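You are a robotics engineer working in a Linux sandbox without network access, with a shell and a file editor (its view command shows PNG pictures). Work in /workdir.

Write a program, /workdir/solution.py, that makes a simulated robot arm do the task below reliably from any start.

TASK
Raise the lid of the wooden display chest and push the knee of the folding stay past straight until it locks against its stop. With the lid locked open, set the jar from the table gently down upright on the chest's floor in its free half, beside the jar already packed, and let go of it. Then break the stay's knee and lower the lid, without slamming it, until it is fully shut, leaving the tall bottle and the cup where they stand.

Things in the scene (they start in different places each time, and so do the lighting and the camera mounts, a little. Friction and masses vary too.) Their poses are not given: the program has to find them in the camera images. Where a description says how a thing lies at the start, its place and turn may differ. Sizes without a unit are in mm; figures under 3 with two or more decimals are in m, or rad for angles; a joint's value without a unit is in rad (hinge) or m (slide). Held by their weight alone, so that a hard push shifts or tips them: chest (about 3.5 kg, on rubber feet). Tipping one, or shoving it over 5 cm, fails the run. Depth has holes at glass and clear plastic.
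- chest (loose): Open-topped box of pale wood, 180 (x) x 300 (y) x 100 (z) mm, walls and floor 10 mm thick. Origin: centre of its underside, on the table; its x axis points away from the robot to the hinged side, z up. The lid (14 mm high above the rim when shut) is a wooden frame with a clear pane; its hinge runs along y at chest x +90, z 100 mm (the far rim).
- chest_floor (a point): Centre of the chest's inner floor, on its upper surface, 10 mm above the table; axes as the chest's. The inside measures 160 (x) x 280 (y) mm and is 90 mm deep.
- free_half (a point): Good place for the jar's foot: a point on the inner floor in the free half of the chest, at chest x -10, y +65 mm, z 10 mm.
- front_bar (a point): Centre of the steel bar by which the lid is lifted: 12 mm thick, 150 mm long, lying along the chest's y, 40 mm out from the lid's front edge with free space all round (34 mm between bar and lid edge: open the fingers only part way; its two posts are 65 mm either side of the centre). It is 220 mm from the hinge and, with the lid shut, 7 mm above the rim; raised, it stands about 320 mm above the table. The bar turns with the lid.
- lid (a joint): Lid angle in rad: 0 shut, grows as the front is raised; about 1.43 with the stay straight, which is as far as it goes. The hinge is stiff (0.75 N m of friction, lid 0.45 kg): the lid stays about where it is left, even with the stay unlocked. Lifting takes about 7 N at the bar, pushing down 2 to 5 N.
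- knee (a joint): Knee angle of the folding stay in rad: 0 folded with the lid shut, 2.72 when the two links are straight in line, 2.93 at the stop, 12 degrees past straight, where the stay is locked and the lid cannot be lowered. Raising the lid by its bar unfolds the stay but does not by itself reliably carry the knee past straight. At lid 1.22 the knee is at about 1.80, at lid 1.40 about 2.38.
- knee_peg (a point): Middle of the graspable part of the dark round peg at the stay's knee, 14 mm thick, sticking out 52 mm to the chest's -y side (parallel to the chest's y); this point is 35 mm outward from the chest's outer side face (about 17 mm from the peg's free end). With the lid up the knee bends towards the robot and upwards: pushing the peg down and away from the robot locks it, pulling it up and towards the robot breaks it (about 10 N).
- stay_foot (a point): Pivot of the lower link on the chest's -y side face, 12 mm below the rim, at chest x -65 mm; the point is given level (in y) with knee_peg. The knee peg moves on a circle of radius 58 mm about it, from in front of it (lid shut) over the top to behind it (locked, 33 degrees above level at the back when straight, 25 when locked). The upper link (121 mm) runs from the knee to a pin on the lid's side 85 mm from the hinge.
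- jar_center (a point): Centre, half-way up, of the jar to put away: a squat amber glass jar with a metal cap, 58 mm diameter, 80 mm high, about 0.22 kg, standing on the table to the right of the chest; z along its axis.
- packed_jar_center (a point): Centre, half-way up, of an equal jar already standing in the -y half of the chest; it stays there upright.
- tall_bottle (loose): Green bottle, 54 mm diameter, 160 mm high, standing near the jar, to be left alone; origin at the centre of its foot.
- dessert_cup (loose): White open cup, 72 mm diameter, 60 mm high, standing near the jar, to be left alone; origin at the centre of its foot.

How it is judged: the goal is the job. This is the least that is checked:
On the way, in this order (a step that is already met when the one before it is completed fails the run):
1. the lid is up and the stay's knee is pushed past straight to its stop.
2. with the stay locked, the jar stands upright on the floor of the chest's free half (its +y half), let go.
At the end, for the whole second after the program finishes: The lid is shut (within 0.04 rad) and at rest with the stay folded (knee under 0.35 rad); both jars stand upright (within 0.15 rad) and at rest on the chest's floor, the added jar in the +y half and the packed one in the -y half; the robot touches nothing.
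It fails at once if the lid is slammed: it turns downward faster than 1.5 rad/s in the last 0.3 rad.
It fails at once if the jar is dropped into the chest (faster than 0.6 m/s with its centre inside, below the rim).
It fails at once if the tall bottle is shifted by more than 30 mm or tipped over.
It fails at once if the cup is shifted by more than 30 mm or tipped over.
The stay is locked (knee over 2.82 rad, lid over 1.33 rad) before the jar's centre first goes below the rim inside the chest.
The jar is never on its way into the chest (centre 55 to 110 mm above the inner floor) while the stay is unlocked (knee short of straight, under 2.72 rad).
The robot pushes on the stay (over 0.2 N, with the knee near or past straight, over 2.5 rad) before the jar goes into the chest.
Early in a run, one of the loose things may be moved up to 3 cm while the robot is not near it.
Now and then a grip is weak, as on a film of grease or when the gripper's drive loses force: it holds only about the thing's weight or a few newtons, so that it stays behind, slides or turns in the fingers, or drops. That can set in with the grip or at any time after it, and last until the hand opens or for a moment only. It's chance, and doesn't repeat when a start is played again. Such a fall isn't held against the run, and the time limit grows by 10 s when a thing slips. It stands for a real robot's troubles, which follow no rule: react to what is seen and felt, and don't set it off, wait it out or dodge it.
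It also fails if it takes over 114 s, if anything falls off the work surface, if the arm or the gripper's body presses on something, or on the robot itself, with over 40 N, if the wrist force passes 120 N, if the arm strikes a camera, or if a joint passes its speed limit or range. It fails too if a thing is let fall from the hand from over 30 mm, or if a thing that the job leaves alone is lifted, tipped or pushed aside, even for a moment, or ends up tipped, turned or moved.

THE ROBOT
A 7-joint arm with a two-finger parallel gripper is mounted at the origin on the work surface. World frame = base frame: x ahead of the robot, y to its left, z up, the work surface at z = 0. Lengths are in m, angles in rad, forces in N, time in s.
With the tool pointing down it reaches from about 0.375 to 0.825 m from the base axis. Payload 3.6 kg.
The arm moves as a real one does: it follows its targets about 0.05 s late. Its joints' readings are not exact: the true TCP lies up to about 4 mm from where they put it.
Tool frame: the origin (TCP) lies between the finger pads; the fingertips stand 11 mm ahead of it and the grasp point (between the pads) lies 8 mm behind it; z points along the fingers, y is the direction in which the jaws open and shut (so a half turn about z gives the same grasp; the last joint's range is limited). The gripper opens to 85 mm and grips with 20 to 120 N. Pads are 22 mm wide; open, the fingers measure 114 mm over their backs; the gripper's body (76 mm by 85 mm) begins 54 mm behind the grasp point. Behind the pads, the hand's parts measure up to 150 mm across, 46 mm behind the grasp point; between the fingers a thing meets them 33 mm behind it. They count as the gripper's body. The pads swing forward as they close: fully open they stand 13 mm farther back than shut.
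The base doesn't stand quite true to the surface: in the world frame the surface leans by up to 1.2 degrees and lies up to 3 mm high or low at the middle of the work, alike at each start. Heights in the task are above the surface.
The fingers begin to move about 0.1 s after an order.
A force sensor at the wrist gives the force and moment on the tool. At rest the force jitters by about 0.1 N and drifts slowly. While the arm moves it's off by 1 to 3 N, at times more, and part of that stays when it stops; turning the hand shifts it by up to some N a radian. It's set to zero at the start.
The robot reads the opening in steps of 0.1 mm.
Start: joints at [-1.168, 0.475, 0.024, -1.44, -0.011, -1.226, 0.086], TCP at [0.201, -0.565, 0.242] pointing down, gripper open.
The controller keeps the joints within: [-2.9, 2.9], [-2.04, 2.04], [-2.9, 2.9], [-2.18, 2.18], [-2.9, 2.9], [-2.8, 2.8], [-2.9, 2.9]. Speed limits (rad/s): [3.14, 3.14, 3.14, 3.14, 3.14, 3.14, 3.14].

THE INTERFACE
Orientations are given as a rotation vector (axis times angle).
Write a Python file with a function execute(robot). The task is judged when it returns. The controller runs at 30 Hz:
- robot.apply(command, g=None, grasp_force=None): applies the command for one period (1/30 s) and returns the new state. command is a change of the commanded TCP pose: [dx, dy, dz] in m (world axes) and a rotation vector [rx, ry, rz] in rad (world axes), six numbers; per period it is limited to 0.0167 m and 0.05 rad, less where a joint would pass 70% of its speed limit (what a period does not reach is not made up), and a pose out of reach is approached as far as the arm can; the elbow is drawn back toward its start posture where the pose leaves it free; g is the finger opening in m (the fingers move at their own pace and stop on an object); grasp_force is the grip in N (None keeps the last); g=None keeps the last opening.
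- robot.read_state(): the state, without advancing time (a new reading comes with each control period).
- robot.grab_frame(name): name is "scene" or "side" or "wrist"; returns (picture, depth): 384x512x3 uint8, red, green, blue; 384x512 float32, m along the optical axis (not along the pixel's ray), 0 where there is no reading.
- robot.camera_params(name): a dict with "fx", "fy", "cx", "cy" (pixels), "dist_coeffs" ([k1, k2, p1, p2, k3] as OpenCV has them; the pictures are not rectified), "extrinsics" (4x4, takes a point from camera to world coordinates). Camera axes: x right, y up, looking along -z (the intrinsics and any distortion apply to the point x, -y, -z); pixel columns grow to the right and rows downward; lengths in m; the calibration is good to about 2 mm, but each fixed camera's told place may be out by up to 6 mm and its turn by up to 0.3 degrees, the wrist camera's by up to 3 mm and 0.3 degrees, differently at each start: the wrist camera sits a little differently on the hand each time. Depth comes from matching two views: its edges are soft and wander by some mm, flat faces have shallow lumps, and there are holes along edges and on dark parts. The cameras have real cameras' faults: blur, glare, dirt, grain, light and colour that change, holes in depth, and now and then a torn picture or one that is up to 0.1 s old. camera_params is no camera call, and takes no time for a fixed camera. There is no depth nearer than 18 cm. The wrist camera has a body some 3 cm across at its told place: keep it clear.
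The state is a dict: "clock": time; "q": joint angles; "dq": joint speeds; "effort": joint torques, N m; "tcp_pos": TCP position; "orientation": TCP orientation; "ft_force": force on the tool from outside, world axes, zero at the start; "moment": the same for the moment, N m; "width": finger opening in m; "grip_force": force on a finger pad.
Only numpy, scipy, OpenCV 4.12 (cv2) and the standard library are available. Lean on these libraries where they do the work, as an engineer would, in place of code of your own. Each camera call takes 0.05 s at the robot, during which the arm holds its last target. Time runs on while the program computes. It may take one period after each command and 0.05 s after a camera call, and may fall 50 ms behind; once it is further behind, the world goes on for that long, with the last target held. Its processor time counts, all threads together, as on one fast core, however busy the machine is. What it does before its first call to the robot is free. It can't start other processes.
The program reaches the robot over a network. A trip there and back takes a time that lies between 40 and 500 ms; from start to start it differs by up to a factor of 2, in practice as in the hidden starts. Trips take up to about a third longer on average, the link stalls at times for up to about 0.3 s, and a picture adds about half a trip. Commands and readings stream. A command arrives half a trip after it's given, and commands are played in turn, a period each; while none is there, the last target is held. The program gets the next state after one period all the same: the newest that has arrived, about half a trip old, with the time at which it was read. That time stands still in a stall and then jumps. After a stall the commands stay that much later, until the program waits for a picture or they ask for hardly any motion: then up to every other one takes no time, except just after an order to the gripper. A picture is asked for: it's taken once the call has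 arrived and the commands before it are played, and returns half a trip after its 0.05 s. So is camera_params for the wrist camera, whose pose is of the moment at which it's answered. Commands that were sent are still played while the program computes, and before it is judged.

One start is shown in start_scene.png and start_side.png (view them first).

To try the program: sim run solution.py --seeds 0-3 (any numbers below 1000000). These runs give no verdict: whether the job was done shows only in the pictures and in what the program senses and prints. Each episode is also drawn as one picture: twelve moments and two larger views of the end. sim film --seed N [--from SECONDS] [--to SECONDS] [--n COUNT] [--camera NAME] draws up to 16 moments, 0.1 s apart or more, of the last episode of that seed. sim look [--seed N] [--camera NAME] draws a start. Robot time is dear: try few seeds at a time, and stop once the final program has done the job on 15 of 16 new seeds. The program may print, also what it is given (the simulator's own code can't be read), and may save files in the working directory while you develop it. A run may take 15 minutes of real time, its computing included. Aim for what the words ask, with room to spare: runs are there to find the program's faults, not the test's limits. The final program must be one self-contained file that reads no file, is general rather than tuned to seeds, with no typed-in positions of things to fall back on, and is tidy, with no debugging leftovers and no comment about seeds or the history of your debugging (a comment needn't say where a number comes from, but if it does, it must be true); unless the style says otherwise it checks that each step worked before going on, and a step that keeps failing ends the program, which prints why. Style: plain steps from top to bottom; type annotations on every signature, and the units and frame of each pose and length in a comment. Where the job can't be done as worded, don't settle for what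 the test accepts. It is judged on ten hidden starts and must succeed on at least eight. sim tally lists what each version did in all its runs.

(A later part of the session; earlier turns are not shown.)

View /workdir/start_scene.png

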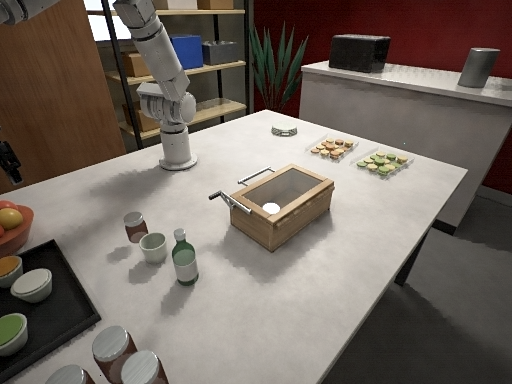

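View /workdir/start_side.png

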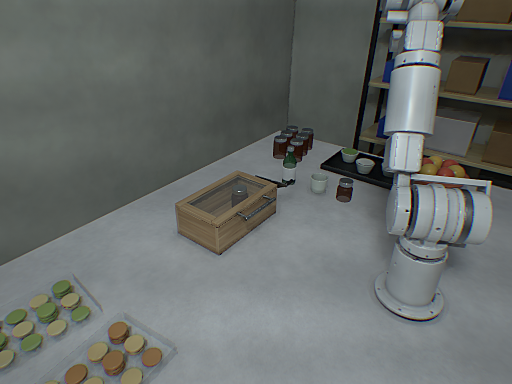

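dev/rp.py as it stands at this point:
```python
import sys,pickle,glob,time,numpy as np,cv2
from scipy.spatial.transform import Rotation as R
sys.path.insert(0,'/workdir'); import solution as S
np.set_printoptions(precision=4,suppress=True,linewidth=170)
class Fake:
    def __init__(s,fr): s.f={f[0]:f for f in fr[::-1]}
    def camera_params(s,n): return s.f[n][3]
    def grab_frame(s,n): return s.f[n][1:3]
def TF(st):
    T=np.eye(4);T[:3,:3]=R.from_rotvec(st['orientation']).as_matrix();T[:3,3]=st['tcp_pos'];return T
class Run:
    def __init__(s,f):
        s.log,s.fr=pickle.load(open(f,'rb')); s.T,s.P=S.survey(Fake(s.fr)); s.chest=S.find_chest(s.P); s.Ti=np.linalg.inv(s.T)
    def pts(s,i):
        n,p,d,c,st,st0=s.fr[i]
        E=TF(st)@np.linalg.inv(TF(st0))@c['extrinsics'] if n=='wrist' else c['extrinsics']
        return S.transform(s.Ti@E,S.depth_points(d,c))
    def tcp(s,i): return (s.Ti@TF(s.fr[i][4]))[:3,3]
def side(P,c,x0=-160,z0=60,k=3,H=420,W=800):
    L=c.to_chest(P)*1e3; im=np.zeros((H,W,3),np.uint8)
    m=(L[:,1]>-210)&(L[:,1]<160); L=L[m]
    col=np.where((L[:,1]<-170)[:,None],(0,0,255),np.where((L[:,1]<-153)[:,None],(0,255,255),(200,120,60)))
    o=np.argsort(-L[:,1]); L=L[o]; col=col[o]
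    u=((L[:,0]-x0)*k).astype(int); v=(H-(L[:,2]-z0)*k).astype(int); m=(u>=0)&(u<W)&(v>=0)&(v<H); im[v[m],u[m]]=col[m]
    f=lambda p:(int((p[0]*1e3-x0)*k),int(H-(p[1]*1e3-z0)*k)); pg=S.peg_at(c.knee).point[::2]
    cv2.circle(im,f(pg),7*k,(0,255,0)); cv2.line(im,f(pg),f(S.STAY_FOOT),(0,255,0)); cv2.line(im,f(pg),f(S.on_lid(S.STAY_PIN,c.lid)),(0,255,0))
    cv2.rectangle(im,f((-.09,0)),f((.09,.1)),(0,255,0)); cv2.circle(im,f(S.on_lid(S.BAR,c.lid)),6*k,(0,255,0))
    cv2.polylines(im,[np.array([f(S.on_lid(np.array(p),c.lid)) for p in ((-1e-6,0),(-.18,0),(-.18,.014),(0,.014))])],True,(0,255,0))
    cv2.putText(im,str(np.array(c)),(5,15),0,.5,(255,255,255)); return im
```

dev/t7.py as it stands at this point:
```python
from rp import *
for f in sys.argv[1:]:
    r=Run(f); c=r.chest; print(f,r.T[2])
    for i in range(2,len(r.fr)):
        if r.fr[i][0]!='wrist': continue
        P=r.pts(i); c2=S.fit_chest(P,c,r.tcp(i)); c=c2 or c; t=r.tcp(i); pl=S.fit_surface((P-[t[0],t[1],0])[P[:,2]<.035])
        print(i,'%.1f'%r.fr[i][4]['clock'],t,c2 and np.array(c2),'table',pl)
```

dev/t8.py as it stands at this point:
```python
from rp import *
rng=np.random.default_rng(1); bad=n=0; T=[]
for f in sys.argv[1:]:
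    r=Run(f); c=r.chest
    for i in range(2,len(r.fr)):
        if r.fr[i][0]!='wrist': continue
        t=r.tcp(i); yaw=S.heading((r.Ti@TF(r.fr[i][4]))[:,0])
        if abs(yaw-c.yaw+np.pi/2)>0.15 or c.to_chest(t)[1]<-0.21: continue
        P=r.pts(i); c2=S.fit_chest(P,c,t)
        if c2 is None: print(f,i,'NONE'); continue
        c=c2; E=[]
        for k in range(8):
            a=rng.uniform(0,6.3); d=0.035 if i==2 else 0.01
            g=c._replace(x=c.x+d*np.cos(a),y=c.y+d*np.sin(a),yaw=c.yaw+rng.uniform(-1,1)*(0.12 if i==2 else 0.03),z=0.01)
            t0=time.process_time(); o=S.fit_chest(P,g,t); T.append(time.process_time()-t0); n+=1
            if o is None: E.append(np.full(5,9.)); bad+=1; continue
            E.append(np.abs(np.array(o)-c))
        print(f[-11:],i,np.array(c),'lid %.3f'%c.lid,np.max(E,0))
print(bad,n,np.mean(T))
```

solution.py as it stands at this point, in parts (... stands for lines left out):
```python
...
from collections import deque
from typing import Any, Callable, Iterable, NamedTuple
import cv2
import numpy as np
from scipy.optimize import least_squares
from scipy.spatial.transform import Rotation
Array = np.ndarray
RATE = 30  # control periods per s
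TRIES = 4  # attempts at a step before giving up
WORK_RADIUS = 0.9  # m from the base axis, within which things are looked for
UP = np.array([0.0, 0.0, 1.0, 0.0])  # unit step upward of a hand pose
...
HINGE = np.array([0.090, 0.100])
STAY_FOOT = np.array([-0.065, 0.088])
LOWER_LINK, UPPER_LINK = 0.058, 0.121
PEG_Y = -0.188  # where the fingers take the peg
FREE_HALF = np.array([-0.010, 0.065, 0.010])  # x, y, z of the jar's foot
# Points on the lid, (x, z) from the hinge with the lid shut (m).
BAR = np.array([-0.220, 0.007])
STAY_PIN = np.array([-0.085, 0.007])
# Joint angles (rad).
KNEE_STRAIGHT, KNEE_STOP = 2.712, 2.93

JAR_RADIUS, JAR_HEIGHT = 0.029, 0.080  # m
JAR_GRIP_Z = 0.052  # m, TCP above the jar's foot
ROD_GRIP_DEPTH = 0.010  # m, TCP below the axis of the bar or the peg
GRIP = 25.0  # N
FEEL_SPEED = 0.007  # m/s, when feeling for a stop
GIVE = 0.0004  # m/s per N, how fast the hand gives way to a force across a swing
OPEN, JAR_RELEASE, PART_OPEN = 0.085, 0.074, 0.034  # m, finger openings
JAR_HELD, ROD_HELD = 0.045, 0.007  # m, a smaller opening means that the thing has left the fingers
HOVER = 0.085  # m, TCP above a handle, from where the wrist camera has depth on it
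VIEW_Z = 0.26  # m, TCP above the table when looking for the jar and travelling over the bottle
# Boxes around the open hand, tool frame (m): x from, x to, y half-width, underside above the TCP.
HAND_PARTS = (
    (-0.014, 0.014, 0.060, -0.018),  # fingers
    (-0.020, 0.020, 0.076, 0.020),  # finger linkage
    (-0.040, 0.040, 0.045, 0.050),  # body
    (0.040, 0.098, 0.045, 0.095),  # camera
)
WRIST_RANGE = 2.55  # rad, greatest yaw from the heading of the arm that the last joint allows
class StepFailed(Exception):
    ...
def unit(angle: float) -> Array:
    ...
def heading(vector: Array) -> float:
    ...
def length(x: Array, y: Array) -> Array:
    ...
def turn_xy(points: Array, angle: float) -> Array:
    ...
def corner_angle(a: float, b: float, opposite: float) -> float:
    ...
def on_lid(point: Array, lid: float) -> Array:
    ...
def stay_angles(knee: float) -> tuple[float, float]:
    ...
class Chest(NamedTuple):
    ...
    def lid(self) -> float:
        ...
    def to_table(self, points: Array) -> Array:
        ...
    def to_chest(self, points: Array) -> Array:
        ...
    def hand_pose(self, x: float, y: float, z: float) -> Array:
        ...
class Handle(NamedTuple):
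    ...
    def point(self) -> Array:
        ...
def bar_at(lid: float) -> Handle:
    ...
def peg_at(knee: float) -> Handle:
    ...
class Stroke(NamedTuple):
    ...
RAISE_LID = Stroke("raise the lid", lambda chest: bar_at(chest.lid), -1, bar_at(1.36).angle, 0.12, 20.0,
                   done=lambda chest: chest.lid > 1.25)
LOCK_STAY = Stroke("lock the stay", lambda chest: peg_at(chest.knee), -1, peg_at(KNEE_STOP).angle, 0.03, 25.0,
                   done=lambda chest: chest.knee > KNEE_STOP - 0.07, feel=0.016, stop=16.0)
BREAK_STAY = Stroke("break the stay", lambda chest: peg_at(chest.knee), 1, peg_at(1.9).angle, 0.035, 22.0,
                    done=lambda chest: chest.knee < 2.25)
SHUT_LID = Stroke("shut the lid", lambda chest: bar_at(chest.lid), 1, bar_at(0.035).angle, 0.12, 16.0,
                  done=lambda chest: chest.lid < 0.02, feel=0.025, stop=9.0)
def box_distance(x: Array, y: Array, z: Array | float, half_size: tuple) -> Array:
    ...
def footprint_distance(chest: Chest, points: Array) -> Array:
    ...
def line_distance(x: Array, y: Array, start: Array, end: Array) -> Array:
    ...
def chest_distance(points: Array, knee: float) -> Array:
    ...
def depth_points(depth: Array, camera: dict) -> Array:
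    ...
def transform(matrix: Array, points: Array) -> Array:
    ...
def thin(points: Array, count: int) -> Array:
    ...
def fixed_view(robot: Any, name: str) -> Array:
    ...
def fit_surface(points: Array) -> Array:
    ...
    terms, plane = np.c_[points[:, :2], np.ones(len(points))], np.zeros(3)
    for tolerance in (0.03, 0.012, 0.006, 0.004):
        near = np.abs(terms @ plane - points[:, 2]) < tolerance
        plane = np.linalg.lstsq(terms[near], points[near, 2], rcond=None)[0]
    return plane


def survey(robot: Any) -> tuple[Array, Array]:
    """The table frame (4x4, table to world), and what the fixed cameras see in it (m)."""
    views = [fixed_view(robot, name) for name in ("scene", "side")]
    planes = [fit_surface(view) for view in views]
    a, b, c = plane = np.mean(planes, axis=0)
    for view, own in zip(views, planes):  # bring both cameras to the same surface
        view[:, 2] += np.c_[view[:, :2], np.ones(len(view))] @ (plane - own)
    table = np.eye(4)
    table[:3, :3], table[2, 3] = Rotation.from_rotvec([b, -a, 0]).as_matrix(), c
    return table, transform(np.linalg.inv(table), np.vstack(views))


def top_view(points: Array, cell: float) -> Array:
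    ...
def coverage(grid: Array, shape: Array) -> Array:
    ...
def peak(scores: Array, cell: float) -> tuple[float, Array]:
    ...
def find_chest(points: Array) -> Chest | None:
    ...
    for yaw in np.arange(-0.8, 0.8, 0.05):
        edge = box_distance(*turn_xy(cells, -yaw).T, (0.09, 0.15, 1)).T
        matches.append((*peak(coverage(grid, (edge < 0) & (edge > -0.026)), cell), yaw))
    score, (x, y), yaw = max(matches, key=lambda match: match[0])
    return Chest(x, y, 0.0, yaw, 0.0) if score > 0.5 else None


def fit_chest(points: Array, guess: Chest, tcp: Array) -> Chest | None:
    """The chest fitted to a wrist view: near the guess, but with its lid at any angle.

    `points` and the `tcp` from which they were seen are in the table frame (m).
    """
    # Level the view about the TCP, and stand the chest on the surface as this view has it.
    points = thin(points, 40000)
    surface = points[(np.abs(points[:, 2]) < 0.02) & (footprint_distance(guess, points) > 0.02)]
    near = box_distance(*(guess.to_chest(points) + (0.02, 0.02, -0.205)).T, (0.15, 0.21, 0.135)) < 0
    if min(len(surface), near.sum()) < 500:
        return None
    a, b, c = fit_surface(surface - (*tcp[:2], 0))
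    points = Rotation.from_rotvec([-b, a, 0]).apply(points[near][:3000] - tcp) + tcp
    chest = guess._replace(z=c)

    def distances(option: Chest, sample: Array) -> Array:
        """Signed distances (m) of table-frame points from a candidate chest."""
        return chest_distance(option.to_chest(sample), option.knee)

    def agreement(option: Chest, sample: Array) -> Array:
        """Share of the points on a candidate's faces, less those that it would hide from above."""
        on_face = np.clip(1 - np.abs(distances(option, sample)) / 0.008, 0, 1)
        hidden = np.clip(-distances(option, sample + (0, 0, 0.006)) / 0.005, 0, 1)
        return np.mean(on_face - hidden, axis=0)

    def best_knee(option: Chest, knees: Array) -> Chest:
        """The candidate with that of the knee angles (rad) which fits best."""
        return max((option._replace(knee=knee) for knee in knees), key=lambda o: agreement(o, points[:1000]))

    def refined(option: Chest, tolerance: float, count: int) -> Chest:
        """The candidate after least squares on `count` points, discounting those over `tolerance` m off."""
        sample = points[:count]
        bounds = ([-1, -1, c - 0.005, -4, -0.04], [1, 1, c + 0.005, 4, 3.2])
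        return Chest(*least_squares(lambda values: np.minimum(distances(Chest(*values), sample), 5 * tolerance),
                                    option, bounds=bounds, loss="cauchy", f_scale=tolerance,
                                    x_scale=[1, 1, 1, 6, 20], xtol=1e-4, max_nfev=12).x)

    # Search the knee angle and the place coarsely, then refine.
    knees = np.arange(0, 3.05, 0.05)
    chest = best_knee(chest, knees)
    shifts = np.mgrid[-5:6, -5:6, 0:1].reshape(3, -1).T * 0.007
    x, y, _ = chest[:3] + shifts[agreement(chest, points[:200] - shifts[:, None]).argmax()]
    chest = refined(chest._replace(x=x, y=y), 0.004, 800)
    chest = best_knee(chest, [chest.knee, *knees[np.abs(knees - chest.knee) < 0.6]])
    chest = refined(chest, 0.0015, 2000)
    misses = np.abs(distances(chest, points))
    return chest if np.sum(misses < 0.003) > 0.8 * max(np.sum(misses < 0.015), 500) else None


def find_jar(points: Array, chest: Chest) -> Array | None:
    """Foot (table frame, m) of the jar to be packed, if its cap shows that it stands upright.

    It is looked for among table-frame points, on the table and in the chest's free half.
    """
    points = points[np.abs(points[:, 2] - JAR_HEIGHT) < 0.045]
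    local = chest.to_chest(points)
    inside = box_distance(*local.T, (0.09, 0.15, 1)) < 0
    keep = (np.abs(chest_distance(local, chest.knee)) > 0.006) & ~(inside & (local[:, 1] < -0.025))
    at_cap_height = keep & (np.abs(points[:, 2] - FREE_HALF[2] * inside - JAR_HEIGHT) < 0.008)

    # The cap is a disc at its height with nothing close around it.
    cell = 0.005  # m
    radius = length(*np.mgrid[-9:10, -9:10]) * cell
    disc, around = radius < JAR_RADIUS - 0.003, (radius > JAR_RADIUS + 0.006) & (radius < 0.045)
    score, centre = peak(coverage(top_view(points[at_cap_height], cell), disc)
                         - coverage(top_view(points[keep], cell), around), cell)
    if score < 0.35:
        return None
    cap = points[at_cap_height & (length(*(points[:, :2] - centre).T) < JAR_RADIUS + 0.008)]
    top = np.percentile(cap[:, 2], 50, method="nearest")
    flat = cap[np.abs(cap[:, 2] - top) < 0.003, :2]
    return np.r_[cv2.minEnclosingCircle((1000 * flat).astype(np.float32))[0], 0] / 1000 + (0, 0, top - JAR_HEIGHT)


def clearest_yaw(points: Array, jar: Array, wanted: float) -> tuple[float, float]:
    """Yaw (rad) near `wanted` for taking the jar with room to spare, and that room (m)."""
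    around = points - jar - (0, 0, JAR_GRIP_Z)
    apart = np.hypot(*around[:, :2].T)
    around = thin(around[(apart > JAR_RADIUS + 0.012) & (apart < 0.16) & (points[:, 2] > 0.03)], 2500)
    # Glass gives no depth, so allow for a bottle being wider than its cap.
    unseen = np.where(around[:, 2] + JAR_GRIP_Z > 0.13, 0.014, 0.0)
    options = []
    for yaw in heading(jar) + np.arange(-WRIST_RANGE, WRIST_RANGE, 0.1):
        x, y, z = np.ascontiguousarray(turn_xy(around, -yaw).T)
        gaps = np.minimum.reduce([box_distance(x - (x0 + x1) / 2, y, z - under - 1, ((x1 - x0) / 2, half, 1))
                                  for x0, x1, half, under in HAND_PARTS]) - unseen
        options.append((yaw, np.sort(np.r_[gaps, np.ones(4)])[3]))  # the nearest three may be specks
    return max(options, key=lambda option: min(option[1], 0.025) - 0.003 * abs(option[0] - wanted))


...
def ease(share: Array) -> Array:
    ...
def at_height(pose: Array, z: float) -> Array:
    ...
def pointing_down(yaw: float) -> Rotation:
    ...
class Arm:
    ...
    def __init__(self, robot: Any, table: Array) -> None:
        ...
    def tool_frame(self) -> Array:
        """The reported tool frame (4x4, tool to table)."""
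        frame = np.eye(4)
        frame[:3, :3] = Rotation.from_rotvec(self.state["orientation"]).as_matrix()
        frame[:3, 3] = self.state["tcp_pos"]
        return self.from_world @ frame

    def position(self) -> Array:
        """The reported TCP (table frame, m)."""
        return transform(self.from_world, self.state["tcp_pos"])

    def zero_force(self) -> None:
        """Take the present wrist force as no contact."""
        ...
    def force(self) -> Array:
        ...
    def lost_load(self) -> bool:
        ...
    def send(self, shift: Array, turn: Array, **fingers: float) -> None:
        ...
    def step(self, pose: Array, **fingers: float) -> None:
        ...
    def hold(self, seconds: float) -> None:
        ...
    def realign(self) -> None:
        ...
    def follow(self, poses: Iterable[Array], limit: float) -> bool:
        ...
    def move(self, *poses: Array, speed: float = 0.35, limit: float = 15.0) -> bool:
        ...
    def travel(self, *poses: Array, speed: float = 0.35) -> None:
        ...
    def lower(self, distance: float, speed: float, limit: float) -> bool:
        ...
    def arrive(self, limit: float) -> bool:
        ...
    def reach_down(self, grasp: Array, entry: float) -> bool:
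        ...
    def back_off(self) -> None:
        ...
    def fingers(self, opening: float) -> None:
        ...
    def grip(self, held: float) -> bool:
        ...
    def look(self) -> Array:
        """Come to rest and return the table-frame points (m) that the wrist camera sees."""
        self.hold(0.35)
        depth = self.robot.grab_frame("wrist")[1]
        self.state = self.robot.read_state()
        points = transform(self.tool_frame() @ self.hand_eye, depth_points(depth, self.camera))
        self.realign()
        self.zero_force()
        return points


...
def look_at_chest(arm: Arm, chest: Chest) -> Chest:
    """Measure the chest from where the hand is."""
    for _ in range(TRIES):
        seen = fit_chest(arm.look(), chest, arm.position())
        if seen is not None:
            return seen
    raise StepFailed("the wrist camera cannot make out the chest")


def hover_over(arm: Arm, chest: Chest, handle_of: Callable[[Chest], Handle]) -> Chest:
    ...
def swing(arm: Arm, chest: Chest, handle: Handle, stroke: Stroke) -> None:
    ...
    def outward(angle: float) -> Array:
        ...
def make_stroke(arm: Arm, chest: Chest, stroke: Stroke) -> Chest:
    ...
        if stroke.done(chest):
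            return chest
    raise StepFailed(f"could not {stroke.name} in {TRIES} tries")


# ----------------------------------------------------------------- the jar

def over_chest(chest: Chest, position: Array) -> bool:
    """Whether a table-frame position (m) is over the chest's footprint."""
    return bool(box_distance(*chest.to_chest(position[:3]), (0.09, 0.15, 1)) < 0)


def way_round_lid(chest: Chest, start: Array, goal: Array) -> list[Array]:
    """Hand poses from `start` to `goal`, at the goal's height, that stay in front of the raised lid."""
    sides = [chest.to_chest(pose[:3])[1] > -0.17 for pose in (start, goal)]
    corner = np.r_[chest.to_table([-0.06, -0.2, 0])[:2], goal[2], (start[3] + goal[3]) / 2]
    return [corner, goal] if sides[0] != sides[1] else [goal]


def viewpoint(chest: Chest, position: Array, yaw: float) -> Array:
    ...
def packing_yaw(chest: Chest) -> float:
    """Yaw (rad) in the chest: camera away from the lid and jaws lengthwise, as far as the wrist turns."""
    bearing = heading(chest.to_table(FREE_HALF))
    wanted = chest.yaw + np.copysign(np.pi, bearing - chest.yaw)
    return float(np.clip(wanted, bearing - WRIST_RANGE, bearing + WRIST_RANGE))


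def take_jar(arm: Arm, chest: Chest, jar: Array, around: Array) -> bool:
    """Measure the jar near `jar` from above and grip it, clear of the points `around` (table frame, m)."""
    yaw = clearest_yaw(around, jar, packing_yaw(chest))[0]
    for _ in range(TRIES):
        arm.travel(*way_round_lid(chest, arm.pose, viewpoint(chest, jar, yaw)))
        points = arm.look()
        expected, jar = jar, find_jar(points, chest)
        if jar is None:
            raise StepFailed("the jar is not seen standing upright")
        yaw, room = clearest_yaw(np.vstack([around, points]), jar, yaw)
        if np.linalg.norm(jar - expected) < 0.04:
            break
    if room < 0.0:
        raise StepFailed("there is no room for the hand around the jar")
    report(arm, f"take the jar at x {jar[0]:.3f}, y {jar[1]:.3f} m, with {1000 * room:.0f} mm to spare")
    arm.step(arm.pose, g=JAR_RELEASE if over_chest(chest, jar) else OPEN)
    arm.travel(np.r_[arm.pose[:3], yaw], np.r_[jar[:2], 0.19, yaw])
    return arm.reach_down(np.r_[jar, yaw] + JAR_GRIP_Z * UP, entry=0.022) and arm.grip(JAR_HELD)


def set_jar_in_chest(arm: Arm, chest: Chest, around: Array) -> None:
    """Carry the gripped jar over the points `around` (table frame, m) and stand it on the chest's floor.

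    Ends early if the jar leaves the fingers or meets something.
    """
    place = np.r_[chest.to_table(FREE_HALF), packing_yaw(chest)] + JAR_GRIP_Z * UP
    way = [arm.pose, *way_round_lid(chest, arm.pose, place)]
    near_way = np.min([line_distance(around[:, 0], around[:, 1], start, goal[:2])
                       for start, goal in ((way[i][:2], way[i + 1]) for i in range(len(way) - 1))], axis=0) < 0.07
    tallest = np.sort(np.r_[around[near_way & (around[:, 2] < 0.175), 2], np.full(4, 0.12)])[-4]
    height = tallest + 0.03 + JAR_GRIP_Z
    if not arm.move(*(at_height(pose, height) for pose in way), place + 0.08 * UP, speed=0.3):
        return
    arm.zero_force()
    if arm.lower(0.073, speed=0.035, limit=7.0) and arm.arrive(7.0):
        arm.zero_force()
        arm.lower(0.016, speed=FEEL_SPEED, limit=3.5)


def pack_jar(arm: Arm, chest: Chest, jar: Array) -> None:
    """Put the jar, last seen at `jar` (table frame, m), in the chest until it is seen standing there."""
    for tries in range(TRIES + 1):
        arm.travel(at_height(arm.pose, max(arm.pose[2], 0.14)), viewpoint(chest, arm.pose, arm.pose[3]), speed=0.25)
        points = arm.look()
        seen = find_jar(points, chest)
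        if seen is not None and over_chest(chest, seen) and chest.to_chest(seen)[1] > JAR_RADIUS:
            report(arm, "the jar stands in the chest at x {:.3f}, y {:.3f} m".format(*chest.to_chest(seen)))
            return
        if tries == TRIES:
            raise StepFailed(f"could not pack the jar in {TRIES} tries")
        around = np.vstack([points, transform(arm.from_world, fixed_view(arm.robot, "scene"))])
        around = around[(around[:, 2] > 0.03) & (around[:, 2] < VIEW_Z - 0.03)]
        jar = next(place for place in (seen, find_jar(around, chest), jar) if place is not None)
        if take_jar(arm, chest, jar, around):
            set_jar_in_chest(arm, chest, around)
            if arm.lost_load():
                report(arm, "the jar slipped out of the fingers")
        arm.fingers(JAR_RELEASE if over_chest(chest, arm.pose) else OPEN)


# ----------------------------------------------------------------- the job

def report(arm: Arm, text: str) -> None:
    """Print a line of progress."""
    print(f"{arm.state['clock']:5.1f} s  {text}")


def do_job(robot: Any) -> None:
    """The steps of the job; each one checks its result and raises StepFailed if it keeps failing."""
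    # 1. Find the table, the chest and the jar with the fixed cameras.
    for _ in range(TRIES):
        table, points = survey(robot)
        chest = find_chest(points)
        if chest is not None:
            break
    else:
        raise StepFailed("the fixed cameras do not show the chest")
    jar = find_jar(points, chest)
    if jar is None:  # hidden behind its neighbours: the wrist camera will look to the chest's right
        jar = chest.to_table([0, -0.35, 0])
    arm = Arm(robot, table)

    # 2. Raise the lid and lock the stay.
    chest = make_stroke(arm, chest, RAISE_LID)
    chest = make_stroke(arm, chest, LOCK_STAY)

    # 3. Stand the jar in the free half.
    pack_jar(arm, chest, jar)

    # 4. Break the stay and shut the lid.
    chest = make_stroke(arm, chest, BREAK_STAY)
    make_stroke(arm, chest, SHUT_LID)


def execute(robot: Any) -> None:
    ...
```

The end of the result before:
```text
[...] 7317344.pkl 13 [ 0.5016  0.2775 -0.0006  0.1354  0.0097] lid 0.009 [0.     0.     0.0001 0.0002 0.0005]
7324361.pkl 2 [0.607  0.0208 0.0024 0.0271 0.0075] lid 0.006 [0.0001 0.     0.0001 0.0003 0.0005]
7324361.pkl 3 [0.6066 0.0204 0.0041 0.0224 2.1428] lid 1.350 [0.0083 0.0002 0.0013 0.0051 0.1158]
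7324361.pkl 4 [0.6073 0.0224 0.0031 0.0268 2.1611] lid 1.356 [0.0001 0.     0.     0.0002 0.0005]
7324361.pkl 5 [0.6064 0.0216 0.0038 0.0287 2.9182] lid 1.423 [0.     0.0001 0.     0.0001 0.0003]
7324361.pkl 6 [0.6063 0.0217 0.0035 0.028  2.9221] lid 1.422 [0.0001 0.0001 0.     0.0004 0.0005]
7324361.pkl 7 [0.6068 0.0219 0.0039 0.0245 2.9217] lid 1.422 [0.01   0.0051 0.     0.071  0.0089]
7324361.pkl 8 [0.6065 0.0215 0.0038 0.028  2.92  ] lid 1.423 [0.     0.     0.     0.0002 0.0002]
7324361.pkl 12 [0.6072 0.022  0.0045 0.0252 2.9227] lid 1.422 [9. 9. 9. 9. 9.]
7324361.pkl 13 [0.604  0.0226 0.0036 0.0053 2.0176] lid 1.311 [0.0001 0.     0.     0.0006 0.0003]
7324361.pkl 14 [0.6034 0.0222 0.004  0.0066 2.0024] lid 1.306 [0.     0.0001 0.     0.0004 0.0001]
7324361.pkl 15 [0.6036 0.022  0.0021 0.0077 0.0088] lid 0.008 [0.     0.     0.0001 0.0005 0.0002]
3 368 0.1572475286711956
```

```bash
cd /workdir && python3 - <<'E'
s=open('solution.py').read()
a=s.index('def fit_chest'); b=s.index('def find_jar')
s=s[:a]+'''def fit_chest(points: Array, eye: Array, guess: Chest) -> Chest | None:
    """The chest fitted to the points seen from `eye` (table frame, m): near the guess, at any knee angle."""
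    # Level the view about the camera, and stand the chest on the surface as this view has it.
    points = thin(points, 40000)
    surface = points[(np.abs(points[:, 2]) < 0.02) & (footprint_distance(guess, points) > 0.02)]
    near = box_distance(*(guess.to_chest(points) + (0.02, 0.02, -0.205)).T, (0.15, 0.21, 0.135)) < 0
    if min(len(surface), near.sum()) < 500:
        return None
    a, b, c = fit_surface(surface - (*eye[:2], 0))
    rays = Rotation.from_rotvec([-b, a, 0]).apply(points[near][:2500] - eye)
    points, to_eye = eye + rays, -rays / np.linalg.norm(rays, axis=1, keepdims=True)

    def compare(chest: Chest, count: int, shifts: Array | float = 0.0) -> tuple[Array, Array]:
        """For `count` points: distance (m) to the chest's nearest face, and how far it faces the camera (-1 to 1)."""
        sample = points[:count] - shifts
        here, nearer = (chest_distance(chest.to_chest(p), chest.knee) for p in (sample, sample + 0.002 * to_eye[:count]))
        return np.abs(here), np.clip((nearer - here) / 0.0005, -1, 1)

    def agreement(chest: Chest, count: int = 1000, shifts: Array | float = 0.0) -> Array:
        """Share of the points that lie on visible faces, less those that lie on hidden ones."""
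        miss, facing = compare(chest, count, shifts)
        return np.mean(np.clip(1 - miss / 0.008, 0, 1) * facing, axis=0)

    def best_knee(chest: Chest, knees: Iterable[float]) -> Chest:
        """The chest with that of the knee angles (rad) which agrees best."""
        return max((chest._replace(knee=knee) for knee in knees), key=agreement)

    def refined(chest: Chest, tolerance: float, count: int) -> Chest:
        """The chest after least squares on its visible faces, discounting points over `tolerance` m off."""
        miss, facing = compare(chest, count)
        sample = points[:count][(miss < 5 * tolerance) & (facing > 0)]
        if len(sample) < 100:
            return chest
        fit = least_squares(lambda values: chest_distance(Chest(*values).to_chest(sample), values[4]), chest,
                            bounds=([-2, -2, c - 0.005, -4, -0.04], [2, 2, c + 0.005, 4, 3.2]),
                            loss="cauchy", f_scale=tolerance, x_scale=[1, 1, 1, 6, 20], xtol=1e-4, max_nfev=8)
        return Chest(*fit.x)

    # Refine both the guess and the best place around it, and finish the better of the two.
    knees = np.arange(0, 3.05, 0.05)
    start = best_knee(guess._replace(z=c), knees)
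    grid = np.mgrid[-5:6, -5:6, 0:1].reshape(3, -1).T * 0.007
    x, y, _ = start[:3] + grid[agreement(start, 200, grid[:, None]).argmax()]
    best = max((refined(chest, 0.004, 800) for chest in (start, start._replace(x=x, y=y))), key=agreement)
    best = best_knee(best, [best.knee, *knees[np.abs(knees - best.knee) < 0.5]])
    best = refined(refined(best, 0.003, 800), 0.0015, 2000)
    miss, facing = compare(best, len(points))
    return best if np.sum((miss < 0.003) & (facing > -0.5)) > 0.75 * max(np.sum(miss < 0.015), 500) else None


'''+s[b:]
s=s.replace("seen = fit_chest(arm.look(), chest, arm.position())","seen = fit_chest(arm.look(), arm.camera_frame()[:3, 3], chest)")
s=s.replace('''    def position(self)''','''    def camera_frame(self) -> Array:
        """The wrist camera's frame (4x4, camera to table)."""
        return self.tool_frame() @ self.hand_eye

    def position(self)''')
s=s.replace("transform(self.tool_frame() @ self.hand_eye, depth_points","transform(self.camera_frame(), depth_points")
open('solution.py','w').write(s)
E
cd dev; python3 - <<'E'
s=open('rp.py').read()
s=s.replace("    def tcp(s,i)","    def eye(s,i):\n        n,p,d,c,st,st0=s.fr[i]; return (s.Ti@TF(st)@np.linalg.inv(TF(st0))@c['extrinsics'])[:3,3]\n    def tcp(s,i)")
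open('rp.py','w').write(s)
E
sed -i 's/S.fit_chest(P,c,r.tcp(i))/S.fit_chest(P,r.eye(i),c)/' t7.py; sed -i 's/S.fit_chest(P,c,t)/S.fit_chest(P,r.eye(i),c)/; s/S.fit_chest(P,g,t)/S.fit_chest(P,r.eye(i),g)/' t8.py;  OPENBLAS_NUM_THREADS=1 python3 t8.py logs/*.pkl
```

```text
6789587.pkl 2 [ 0.5611 -0.009  -0.0006 -0.1428  0.0069] lid 0.006 [0.0001 0.0001 0.0001 0.0005 0.0003]
6789587.pkl 3 [ 0.5582 -0.007   0.0017 -0.1427  2.1252] lid 1.345 [0.0002 0.     0.     0.0002 0.0028]
6789587.pkl 4 [ 0.5615 -0.0067  0.0013 -0.1416  2.1186] lid 1.343 [0.0002 0.0001 0.0001 0.001  0.002 ]
6789587.pkl 5 [ 0.5611 -0.0083  0.0022 -0.1436  2.877 ] lid 1.427 [0.     0.0001 0.     0.0002 0.0006]
6789587.pkl 10 [ 0.5611 -0.0075  0.0019 -0.1443  2.8826] lid 1.426 [0.0001 0.     0.     0.0003 0.001 ]
6789587.pkl 11 [ 0.5589 -0.0074  0.0017 -0.1512  2.0054] lid 1.307 [0.0001 0.0002 0.0001 0.0011 0.0009]
6789587.pkl 12 [ 0.5571 -0.0059  0.0013 -0.1561  2.0159] lid 1.311 [0.0002 0.0001 0.     0.0001 0.0018]
6789587.pkl 13 [ 0.5587 -0.0079 -0.0023 -0.1517  0.0162] lid 0.018 [0.0001 0.0001 0.     0.0002 0.0001]
7312557.pkl 2 [ 0.5702  0.0414 -0.0038 -0.1229  0.0075] lid 0.006 [0.0001 0.     0.0001 0.0007 0.0004]
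7312557.pkl 3 [ 0.5678  0.0433 -0.002  -0.1194  2.1414] lid 1.350 [0.0002 0.0001 0.     0.0019 0.0038]
7312557.pkl 4 [ 0.5703  0.0437 -0.002  -0.1208  2.1265] lid 1.346 [0.0002 0.0001 0.0001 0.0011 0.0007]
7312557.pkl 5 [ 0.5699  0.0426 -0.0013 -0.1194  2.9074] lid 1.424 [0.0001 0.0001 0.     0.0001 0.0015]
7312557.pkl 6 [ 0.5695  0.0426 -0.0019 -0.1187  2.9044] lid 1.424 [0.0001 0.0001 0.0001 0.0022 0.3525]
7312557.pkl 10 [ 0.5699  0.0426 -0.0011 -0.1188  2.9106] lid 1.424 [0.0002 0.     0.     0.0006 0.0011]
7312557.pkl 11 [ 0.5686  0.0432 -0.0017 -0.1388  2.0205] lid 1.312 [0.0001 0.0001 0.     0.0004 0.0002]
7312557.pkl 12 [ 0.5651  0.044  -0.0025 -0.1352  2.0444] lid 1.320 [0.0002 0.0001 0.     0.0001 0.0022]
7312557.pkl 13 [ 0.5676  0.0416 -0.0046 -0.1368  0.0106] lid 0.011 [0.0001 0.     0.0001 0.0004 0.0003]
7315495.pkl 2 [ 0.6053  0.0588  0.0014 -0.1241  0.0079] lid 0.007 [0.     0.0001 0.0001 0.0006 0.0002]
7315495.pkl 3 [ 0.6057  0.0615  0.0034 -0.124   2.0926] lid 1.336 [0.     0.0001 0.     0.0003 0.001 ]
7315495.pkl 4 [ 0.6059  0.0618  0.0033 -0.1255  2.1322] lid 1.347 [0.0003 0.0001 0.0002 0.0008 1.382 ]
7315495.pkl 5 [ 0.6055  0.0613  0.0037 -0.1206  2.9235] lid 1.422 [0.     0.0001 0.     0.0002 0.0005]
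7315495.pkl 6 [ 0.6061  0.0616  0.0038 -0.1233  2.9191] lid 1.423 [0.0001 0.0001 0.0001 0.0005 0.0006]
7315495.pkl 10 [ 0.6053  0.0614  0.0042 -0.1206  2.9203] lid 1.422 [0.0001 0.     0.     0.     0.0002]
7315495.pkl 11 [ 0.6041  0.0617  0.0039 -0.1374  2.0265] lid 1.314 [0.0002 0.0001 0.     0.0008 0.0009]
7315495.pkl 12 [ 0.6039  0.062   0.0028 -0.1347  1.9891] lid 1.301 [0.     0.0001 0.     0.0003 0.0005]
7315495.pkl 13 [ 0.6028  0.0613  0.0011 -0.1347  0.0086] lid 0.008 [0.0001 0.0001 0.0001 0.0002 0.0003]
7317344.pkl 2 [0.5024 0.2787 0.0005 0.1397 0.0066] lid 0.005 [0.0001 0.     0.0001 0.0002 0.0004]
7317344.pkl 3 [0.501  0.2789 0.0021 0.1357 2.1413] lid 1.350 [0.0002 0.0001 0.     0.0009 0.0029]
7317344.pkl 4 [0.5026 0.2797 0.0016 0.1352 2.1441] lid 1.351 [0.0001 0.0001 0.0001 0.0006 0.0004]
7317344.pkl 5 [0.5027 0.2794 0.0024 0.1368 2.9113] lid 1.423 [0.     0.0001 0.     0.0001 0.0005]
7317344.pkl 6 [0.5028 0.2795 0.0021 0.135  2.9112] lid 1.423 [0.     0.0001 0.0001 0.0004 0.0022]
7317344.pkl 10 [0.5023 0.2793 0.0026 0.1367 2.9144] lid 1.423 [0.     0.0001 0.     0.0001 0.0002]
7317344.pkl 11 [0.5023 0.2792 0.0023 0.1362 2.0019] lid 1.306 [0.0002 0.     0.     0.001  0.0019]
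7317344.pkl 12 [0.5012 0.2779 0.0015 0.1301 2.0065] lid 1.307 [0.0001 0.0001 0.     0.     0.0012]
7317344.pkl 13 [ 0.5018  0.2779 -0.0004  0.1354  0.0099] lid 0.010 [0.     0.     0.0001 0.0002 0.0004]
7324361.pkl 2 [0.6073 0.0202 0.0021 0.0271 0.0076] lid 0.007 [0.0001 0.0001 0.0002 0.0003 0.0006]
7324361.pkl 3 [0.6072 0.0199 0.0039 0.0222 2.1414] lid 1.350 [0.0001 0.0001 0.     0.0001 0.0008]
7324361.pkl 4 [0.6077 0.0214 0.0027 0.0281 2.1616] lid 1.356 [0.0001 0.0001 0.     0.0002 0.0008]
7324361.pkl 5 [0.6069 0.0208 0.0034 0.0288 2.9186] lid 1.423 [0.     0.0001 0.     0.0002 0.0003]
7324361.pkl 6 [0.6069 0.0208 0.0031 0.0279 2.9225] lid 1.422 [0.0001 0.0001 0.     0.0002 0.001 ]
7324361.pkl 7 [0.6073 0.0212 0.0035 0.0246 2.9225] lid 1.422 [0.     0.     0.     0.0002 0.0002]
7324361.pkl 8 [0.607  0.0207 0.0034 0.0284 2.9199] lid 1.423 [0.0001 0.0001 0.     0.0003 0.0006]
7324361.pkl 12 [0.6074 0.0211 0.004  0.0255 2.9231] lid 1.422 [0.0001 0.0001 0.     0.0005 0.0008]
7324361.pkl 13 [0.6045 0.0218 0.0032 0.0059 2.0203] lid 1.312 [0.0001 0.0001 0.     0.0006 0.0004]
7324361.pkl 14 [0.604  0.0217 0.0038 0.006  2.0025] lid 1.306 [0.     0.0001 0.     0.0003 0.0001]
7324361.pkl 15 [0.6041 0.0214 0.0017 0.0077 0.009 ] lid 0.008 [0.0001 0.     0.0001 0.0005 0.0003]
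0 368 0.18142585742391312
```

```bash
cd /workdir && python3 - <<'E'
s=open('solution.py').read()
a=s.index('    def compare(chest'); b=s.index('def find_jar')
s=s[:a]+'''    def compare(chest: Chest, chosen: Array, shifts: Array | float = 0.0) -> tuple[Array, Array]:
        """For chosen points: distance (m) to the nearest face, and whether that faces the camera (-1 to 1)."""
        sample = points[chosen] - shifts
        here = chest_distance(chest.to_chest(sample), chest.knee)
        nearer = chest_distance(chest.to_chest(sample + 0.002 * to_eye[chosen]), chest.knee)
        return np.abs(here), np.clip((nearer - here) / 0.0005, -1, 1)

    def agreement(chest: Chest, chosen: Array, shifts: Array | float = 0.0) -> Array:
        """Share of the chosen points that lie on visible faces, less those on hidden ones."""
        miss, facing = compare(chest, chosen, shifts)
        return np.mean(np.clip(1 - miss / 0.008, 0, 1) * facing, axis=0)

    def with_best_knee(chest: Chest) -> Chest:
        """The chest with the knee angle that best explains the points off its box."""
        off_box = box_distance(*(chest.to_chest(points) - (0, 0, 0.05)).T, (0.09, 0.15, 0.05))
        chosen = every[off_box > min(0.004, off_box.max() - 1e-6)][:500]
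        options = [chest._replace(knee=knee) for knee in np.arange(0, 3.05, 0.05)]
        return max([chest, *options], key=lambda option: agreement(option, chosen))

    def refined(chest: Chest, chosen: Array, tolerance: float) -> Chest:
        """The chest after least squares on its visible faces, discounting points over `tolerance` m off."""
        miss, facing = compare(chest, chosen)
        sample = points[chosen[(miss < 5 * tolerance) & (facing > 0)]]
        if len(sample) < 100:
            return chest
        fit = least_squares(lambda values: chest_distance(Chest(*values).to_chest(sample), values[4]), chest,
                            bounds=([-2, -2, c - 0.005, -4, -0.04], [2, 2, c + 0.005, 4, 3.2]),
                            loss="cauchy", f_scale=tolerance, x_scale=[1, 1, 1, 6, 20], xtol=1e-4, max_nfev=8)
        return Chest(*fit.x)

    # Refine both the guess and the best place around it, and finish the better of the two.
    every = np.arange(len(points))
    start = with_best_knee(guess._replace(z=c))
    grid = np.mgrid[-5:6, -5:6, 0:1].reshape(3, -1).T * 0.007
    x, y, _ = start[:3] + grid[agreement(start, every[:200], grid[:, None]).argmax()]
    best = max((refined(chest, every[:800], 0.004) for chest in (start, start._replace(x=x, y=y))),
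               key=lambda chest: agreement(chest, every))
    best = refined(refined(with_best_knee(best), every[:800], 0.003), every, 0.0015)
    miss, facing = compare(best, every)
    return best if np.sum((miss < 0.003) & (facing > -0.5)) > 0.75 * max(np.sum(miss < 0.015), 500) else None


'''+s[b:]

# jar search: near a place, relative to the chest's measured base height; obstacles as voxels
a=s.index('def find_jar'); b=s.index('    # The cap is a disc')
s=s[:a]+'''def find_jar(points: Array, chest: Chest, near: Array, reach: float) -> Array | None:
    """Foot of the jar to be packed, if its cap shows it upright within `reach` m of `near`.

    It may stand on the table or in the chest, clear of the packed jar's half. All in the table frame (m).
    """
    points = points[(np.abs(points[:, 2] - JAR_HEIGHT) < 0.045) & (length(*(points - near)[:, :2].T) < reach)]
    local, inside = chest.to_chest(points), footprint_distance(chest, points) < 0
    keep = (np.abs(chest_distance(local, chest.knee)) > 0.006) & ~(inside & (local[:, 1] < -0.025))
    at_cap_height = keep & (np.abs(local[:, 2] - FREE_HALF[2] * inside - JAR_HEIGHT) < 0.008)

'''+s[b:]
a=s.index('def clearest_yaw'); b=s.index('    options = []')
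s=s[:a]+'''def obstacles(points: Array) -> Array:
    """Centres (m) of the 6 mm cubes that hold several of the table-frame points, from above the table to below the hand."""
    points = points[(points[:, 2] > 0.03) & (points[:, 2] < VIEW_Z - 0.05)]
    cubes, counts = np.unique(np.round(points / 0.006).astype(int), axis=0, return_counts=True)
    return 0.006 * cubes[counts >= 3]


def clearest_yaw(things: Array, jar: Array, wanted: float) -> tuple[float, float]:
    """Yaw (rad) near `wanted` at which the hand clears the obstacles by the jar (table frame), and by how much (m)."""
    apart = length(*(things - jar)[:, :2].T)
    things = things[(apart > JAR_RADIUS + 0.014) & (apart < 0.16)]
    around = things - jar - (0, 0, JAR_GRIP_Z)
    unseen = np.where(things[:, 2] > 0.13, 0.012, 0.0)  # glass gives no depth, and a bottle is wider than its cap
'''+s[b:]
s=s.replace("options.append((yaw, np.sort(np.r_[gaps, np.ones(4)])[3]))  # the nearest three may be specks","options.append((yaw, gaps.min(initial=0.1)))")
a=s.index('def over_chest'); b=s.index('def way_round_lid')
s=s[:a]+'''def over_chest(chest: Chest, position: Array) -> bool:
    """Whether a table-frame position or hand pose (m) is over the chest."""
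    return bool(footprint_distance(chest, position[:3]) < 0)


'''+s[b:]
s=s.replace("expected, jar = jar, find_jar(points, chest)","expected, jar = jar, find_jar(points, chest, jar, JAR_SEARCH)")
s=s.replace("clearest_yaw(np.vstack([around, points]), jar, yaw)","clearest_yaw(np.vstack([things, obstacles(points)]), jar, yaw)")
s=s.replace("jar: Array, around: Array) -> bool","jar: Array, things: Array) -> bool").replace("clear of the points `around`","clear of the obstacles `things`").replace("clearest_yaw(around, jar, packing","clearest_yaw(things, jar, packing")
a=s.index('def set_jar_in_chest'); b=s.index('    if not arm.move(*(at_height')
s=s[:a]+'''def set_jar_in_chest(arm: Arm, chest: Chest, things: Array) -> None:
    """Carry the gripped jar over the obstacles `things` (table frame, m) and stand it on the chest's floor.

    Ends early if the jar leaves the fingers or meets something.
    """
    place = np.r_[chest.to_table(FREE_HALF), packing_yaw(chest)] + JAR_GRIP_Z * UP
    way = [arm.pose, *way_round_lid(chest, arm.pose, place)]
    x, y, z = things[footprint_distance(chest, things) > 0.02].T
    off_way = np.min([line_distance(x, y, start[:2], goal[:2]) for start, goal in zip(way, way[1:])], axis=0)
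    height = z[off_way < 0.07].max(initial=0.12) + 0.03 + JAR_GRIP_Z  # the peg stands 0.12 m high
'''+s[b:]
a=s.index('def pack_jar'); b=s.index('# ----------------------------------------------------------------- the job')
s=s[:a]+'''def pack_jar(arm: Arm, chest: Chest, jar: Array) -> None:
    """Put the jar, expected at `jar` (table frame, m), in the chest until it is seen standing there."""
    for tries in range(TRIES + 1):
        arm.travel(at_height(arm.pose, max(arm.pose[2], 0.14)), viewpoint(chest, arm.pose, arm.pose[3]), speed=0.25)
        points = arm.look()
        seen = find_jar(points, chest, jar, JAR_SEARCH)
        if seen is not None and over_chest(chest, seen) and chest.to_chest(seen)[1] > JAR_RADIUS:
            report(arm, "the jar stands in the chest at x {:.3f}, y {:.3f} m".format(*chest.to_chest(seen)))
            return
        if tries == TRIES:
            raise StepFailed(f"could not pack the jar in {TRIES} tries")
        scene = on_plane(transform(arm.from_world, fixed_view(arm.robot, "scene")), np.array([0, 0, chest.z]))
        jar = next(place for place in (seen, find_jar(scene, chest, jar, JAR_SEARCH), jar) if place is not None)
        things = obstacles(np.vstack([points, scene]))
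        if take_jar(arm, chest, jar, things):
            set_jar_in_chest(arm, chest, things)
            jar = arm.position()
            if arm.lost_load():
                report(arm, "the jar slipped out of the fingers")
        arm.fingers(JAR_RELEASE if over_chest(chest, arm.pose) else OPEN)


'''+s[b:]
s=s.replace('''    planes = [fit_surface(view) for view in views]
    a, b, c = plane = np.mean(planes, axis=0)
    for view, own in zip(views, planes):  # bring both cameras to the same surface
        view[:, 2] += np.c_[view[:, :2], np.ones(len(view))] @ (plane - own)
''','''    a, b, c = plane = np.mean([fit_surface(view) for view in views], axis=0)
''').replace("transform(np.linalg.inv(table), np.vstack(views))","transform(np.linalg.inv(table), np.vstack([on_plane(view, plane) for view in views]))")
s=s.replace('''def survey(''','''def on_plane(points: Array, plane: Array) -> Array:
    """A camera's points (m), shifted in z so that the work surface in them is the plane [a, b, c]."""
    lift = np.c_[points[:, :2], np.ones(len(points))] @ (plane - fit_surface(points))
    return points + lift[:, None] * (0, 0, 1)


def survey(''')
s=s.replace('''    jar = find_jar(points, chest)
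    if jar is None:  # hidden behind its neighbours: the wrist camera will look to the chest's right
        jar = chest.to_table([0, -0.35, 0])
''','''    beside_chest = chest.to_table([0, -0.35, 0])  # m, the task has the jar to the chest's right
    jar = find_jar(points, chest, beside_chest, 0.4)
    if jar is None:  # hidden behind its neighbours, so the wrist camera has to search for it
        jar = beside_chest
''')
s=s.replace("JAR_GRIP_Z = 0.052","JAR_SEARCH = 0.2  # m, how far from where it is expected the jar is looked for\nJAR_GRIP_Z = 0.052")
open('solution.py','w').write(s)
E
cd dev; OPENBLAS_NUM_THREADS=1 python3 t8.py logs/*.pkl | awk '{print $1,$2,$(NF-4),$(NF-3),$(NF-2),$(NF-1),$NF}' | column -c 200
cat > t9.py <<'E'
from rp import *
for f in sorted(glob.glob('lay_*.pkl')):
    fr=pickle.load(open(f,'rb'))[1]; T,P=S.survey(Fake(fr)); c=S.find_chest(P); j=S.find_jar(P,c,c.to_table([0,-.35,0]),.4)
    Q=S.on_plane(S.transform(np.linalg.inv(T),S.fixed_view(Fake(fr),'scene')),np.zeros(3)); t=time.process_time(); O=S.obstacles(Q); t=time.process_time()-t
    print(j,S.find_jar(Q,c,j,.2),np.array(S.clearest_yaw(O,j,S.packing_yaw(c))),len(O),((O[:,2]>.14)&(np.linalg.norm(O-j,axis=1)<.35)).sum(),t)
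E
OPENBLAS_NUM_THREADS=1 python3 t9.py
```

```text
[ 0.4802 -0.2683 -0.0008] [ 0.4816 -0.267  -0.0002] [1.9404 0.0262] 1163 7 0.009381376999999969
[ 0.4913 -0.3907 -0.0014] [ 0.4911 -0.3964 -0.0014] [-0.0218  0.0263] 1135 3 0.011846098999999999
[ 0.5066 -0.2511 -0.0024] [ 0.5091 -0.2562 -0.0024] [0.5899 0.027 ] 739 6 0.006311975000000025
[ 0.575  -0.2964 -0.002 ] [ 0.5749 -0.3006 -0.0018] [1.774  0.0257] 1057 3 0.007003045999999902
[ 0.5279 -0.2938  0.    ] [ 0.5346 -0.3072  0.0014] [1.7422 0.0164] 935 10 0.007713335999999682
[ 0.5771 -0.3833 -0.0002] [ 0.5763 -0.3891  0.    ] [1.8637 0.0447] 968 6 0.011191907999999806
[ 0.4511 -0.147  -0.0014] [ 0.4492 -0.1529 -0.0014] [2.1349 0.1   ] 965 9 0.009976567999999908
[ 0.3627 -0.2773 -0.0019] [ 0.3681 -0.2789 -0.0012] [1.7973 0.0643] 1051 6 0.010644227000000228
[ 0.5441 -0.3325 -0.0015] [ 0.5442 -0.3325 -0.0015] [-1.2985  0.0241] 817 6 0.009057717000000132
[ 0.4061 -0.2821 -0.0015] [ 0.4115 -0.2872 -0.0008] [1.8429 0.0407] 870 9 0.009215446999999877
[ 0.5674 -0.2001 -0.0013] [ 0.5711 -0.2059 -0.0012] [2.111  0.0375] 969 4 0.009982647999999372
[ 0.3953 -0.3156 -0.0027] [ 0.3945 -0.3231 -0.0026] [1.2762 0.0275] 1075 11 0.01001993600000084
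[ 0.5773 -0.258  -0.0019] [ 0.5794 -0.2598 -0.0019] [1.0297 0.0281] 1131 10 0.009039887000000135
[ 0.337  -0.328  -0.0018] [ 0.333  -0.3321 -0.001 ] [1.6782 0.0368] 747 10 0.008541855999999903
bash: column: command not found
awk: cmd. line:1: (FILENAME=- FNR=47) fatal: attempt to access field -1
```

```bash
cd /workdir && python3 - <<'E'
s=open('solution.py').read()
s=s.replace("cubes[counts >= 3]","cubes[counts >= 2]")
a=s.index('def set_jar_in_chest'); b=s.index('    arm.zero_force()\n    if arm.lower(0.073')
s=s[:a]+'''def set_jar_in_chest(arm: Arm, chest: Chest) -> None:
    """Carry the gripped jar over its neighbours and stand it on the chest's floor.

    Ends early if the jar leaves the fingers or meets something.
    """
    place = np.r_[chest.to_table(FREE_HALF), packing_yaw(chest)] + JAR_GRIP_Z * UP
    height = CARRY_Z + JAR_GRIP_Z
    way = way_round_lid(chest, arm.pose, at_height(place, height))
    if not arm.move(at_height(arm.pose, height), *way, place + 0.08 * UP, speed=0.3):
        return
'''+s[b:]
s=s.replace('''        things = obstacles(np.vstack([points, scene]))
        if take_jar(arm, chest, jar, things):
            set_jar_in_chest(arm, chest, things)''','''        if take_jar(arm, chest, jar, obstacles(np.vstack([points, scene]))):
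            set_jar_in_chest(arm, chest)''')
s=s.replace("VIEW_Z = 0.26 ","CARRY_Z = 0.19  # m, foot of the carried jar above the table: over the 0.16 m bottle\nVIEW_Z = 0.26 ")
open('solution.py','w').write(s)
E
cd dev; OPENBLAS_NUM_THREADS=1 python3 t8.py logs/*.pkl | cut -c1-15,58-; OPENBLAS_NUM_THREADS=1 python3 t9.py | cut -c50-
```

```text
6789587.pkl 2 [id 0.006 [0.0001 0.0001 0.0001 0.0006 0.0002]
6789587.pkl 3 [id 1.345 [0.0002 0.0001 0.     0.0001 0.0028]
6789587.pkl 4 [id 1.343 [0.0003 0.0001 0.     0.0011 0.002 ]
6789587.pkl 5 [id 1.427 [0.0001 0.0001 0.     0.0002 0.0002]
6789587.pkl 10 lid 1.426 [0.0001 0.0001 0.     0.0005 0.0006]
6789587.pkl 11 lid 1.307 [0.0001 0.0001 0.     0.0008 0.0014]
6789587.pkl 12 lid 1.311 [0.0002 0.0002 0.     0.0004 0.0023]
6789587.pkl 13 lid 0.018 [0.     0.     0.     0.0001 0.0001]
7312557.pkl 2 [id 0.006 [0.     0.0001 0.0001 0.0007 0.0003]
7312557.pkl 3 [id 1.350 [0.0003 0.0001 0.     0.0017 0.0037]
7312557.pkl 4 [id 1.345 [0.0003 0.     0.     0.0009 0.0018]
7312557.pkl 5 [id 1.424 [0.0001 0.0001 0.     0.0001 0.0015]
7312557.pkl 6 [id 1.424 [0.0001 0.0001 0.     0.0002 0.0009]
7312557.pkl 10 lid 1.424 [0.0002 0.     0.     0.0006 0.0011]
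7312557.pkl 11 lid 1.312 [0.0001 0.0001 0.     0.0002 0.0018]
7312557.pkl 12 lid 1.320 [0.0001 0.0001 0.     0.0003 0.0018]
7312557.pkl 13 lid 0.011 [0.0001 0.     0.     0.0005 0.0001]
7315495.pkl 2 [id 0.007 [0.     0.     0.0001 0.0005 0.0003]
7315495.pkl 3 [id 1.336 [0.     0.0001 0.     0.0007 0.0006]
7315495.pkl 4 [id 1.347 [0.0001 0.     0.     0.0001 0.0012]
7315495.pkl 5 [id 1.422 [0.0001 0.     0.     0.0002 0.0004]
7315495.pkl 6 [id 1.423 [0.0001 0.0001 0.0001 0.0005 0.0005]
7315495.pkl 10 lid 1.422 [0.0001 0.     0.     0.0001 0.0002]
7315495.pkl 11 lid 1.314 [0.0002 0.0001 0.     0.0009 0.002 ]
7315495.pkl 12 lid 1.301 [0.0001 0.0001 0.     0.0003 0.0002]
7315495.pkl 13 lid 0.008 [0.0001 0.0001 0.0001 0.0003 0.0003]
7317344.pkl 2 [005 [0.0001 0.     0.0001 0.0003 0.0004]
7317344.pkl 3 [350 [0.0002 0.0002 0.     0.0008 0.0023]
7317344.pkl 4 [351 [0.0001 0.0001 0.     0.0009 0.0006]
7317344.pkl 5 [423 [0.0001 0.0001 0.0001 0.0002 0.0007]
7317344.pkl 6 [423 [0.0001 0.0001 0.     0.0004 0.0014]
7317344.pkl 10 .423 [0.     0.0001 0.     0.0002 0.0002]
7317344.pkl 11 .305 [0.0003 0.0001 0.     0.0011 0.0016]
7317344.pkl 12 .307 [0.0001 0.0001 0.     0.0001 0.0008]
7317344.pkl 13 lid 0.009 [0.     0.0001 0.0001 0.0001 0.0003]
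7324361.pkl 2 [007 [0.0001 0.0001 0.0001 0.0004 0.0002]
7324361.pkl 3 [350 [0.0001 0.0001 0.     0.0001 0.0006]
7324361.pkl 4 [356 [0.0001 0.     0.     0.0003 0.0006]
7324361.pkl 5 [423 [0.     0.0001 0.     0.0002 0.0003]
7324361.pkl 6 [422 [0.0001 0.0001 0.     0.0002 0.001 ]
7324361.pkl 7 [422 [0.     0.     0.     0.0001 0.0002]
7324361.pkl 8 [423 [0.0001 0.0001 0.     0.0003 0.0006]
7324361.pkl 12 .422 [0.0001 0.0001 0.     0.0005 0.0008]
7324361.pkl 13 .312 [0.0001 0.     0.     0.0003 0.0005]
7324361.pkl 14 .306 [0.     0.0001 0.     0.     0.0003]
7324361.pkl 15 .008 [0.0001 0.     0.0001 0.0003 0.0002]
0 368 0.1992048
2] [1.8404 0.0257] 1938 10 0.01081717900000001
4] [-0.2218  0.027 ] 1976 11 0.010854998000000116
4] [0.5899 0.0254] 1345 16 0.00756624600000011
8] [1.674  0.0285] 1892 7 0.010337588000000064
4] [1.7422 0.0132] 1709 18 0.011448648000000006
 ] [1.8637 0.0447] 1739 9 0.011578189999999822
4] [2.1349 0.0613] 1714 13 0.01163169900000005
2] [1.7973 0.0584] 1850 11 0.012254339000000058
5] [-1.2985  0.0241] 1477 13 0.010636078000000104
8] [1.8429 0.0407] 1647 13 0.011931838999999833
2] [2.111  0.0278] 1826 13 0.012105619000000623
6] [1.2762 0.0275] 1854 18 0.013377039000000757
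9] [1.0297 0.0281] 1957 15 0.013782879999999942
 ] [1.6782 0.0305] 1442 20 0.009079787000000117
```

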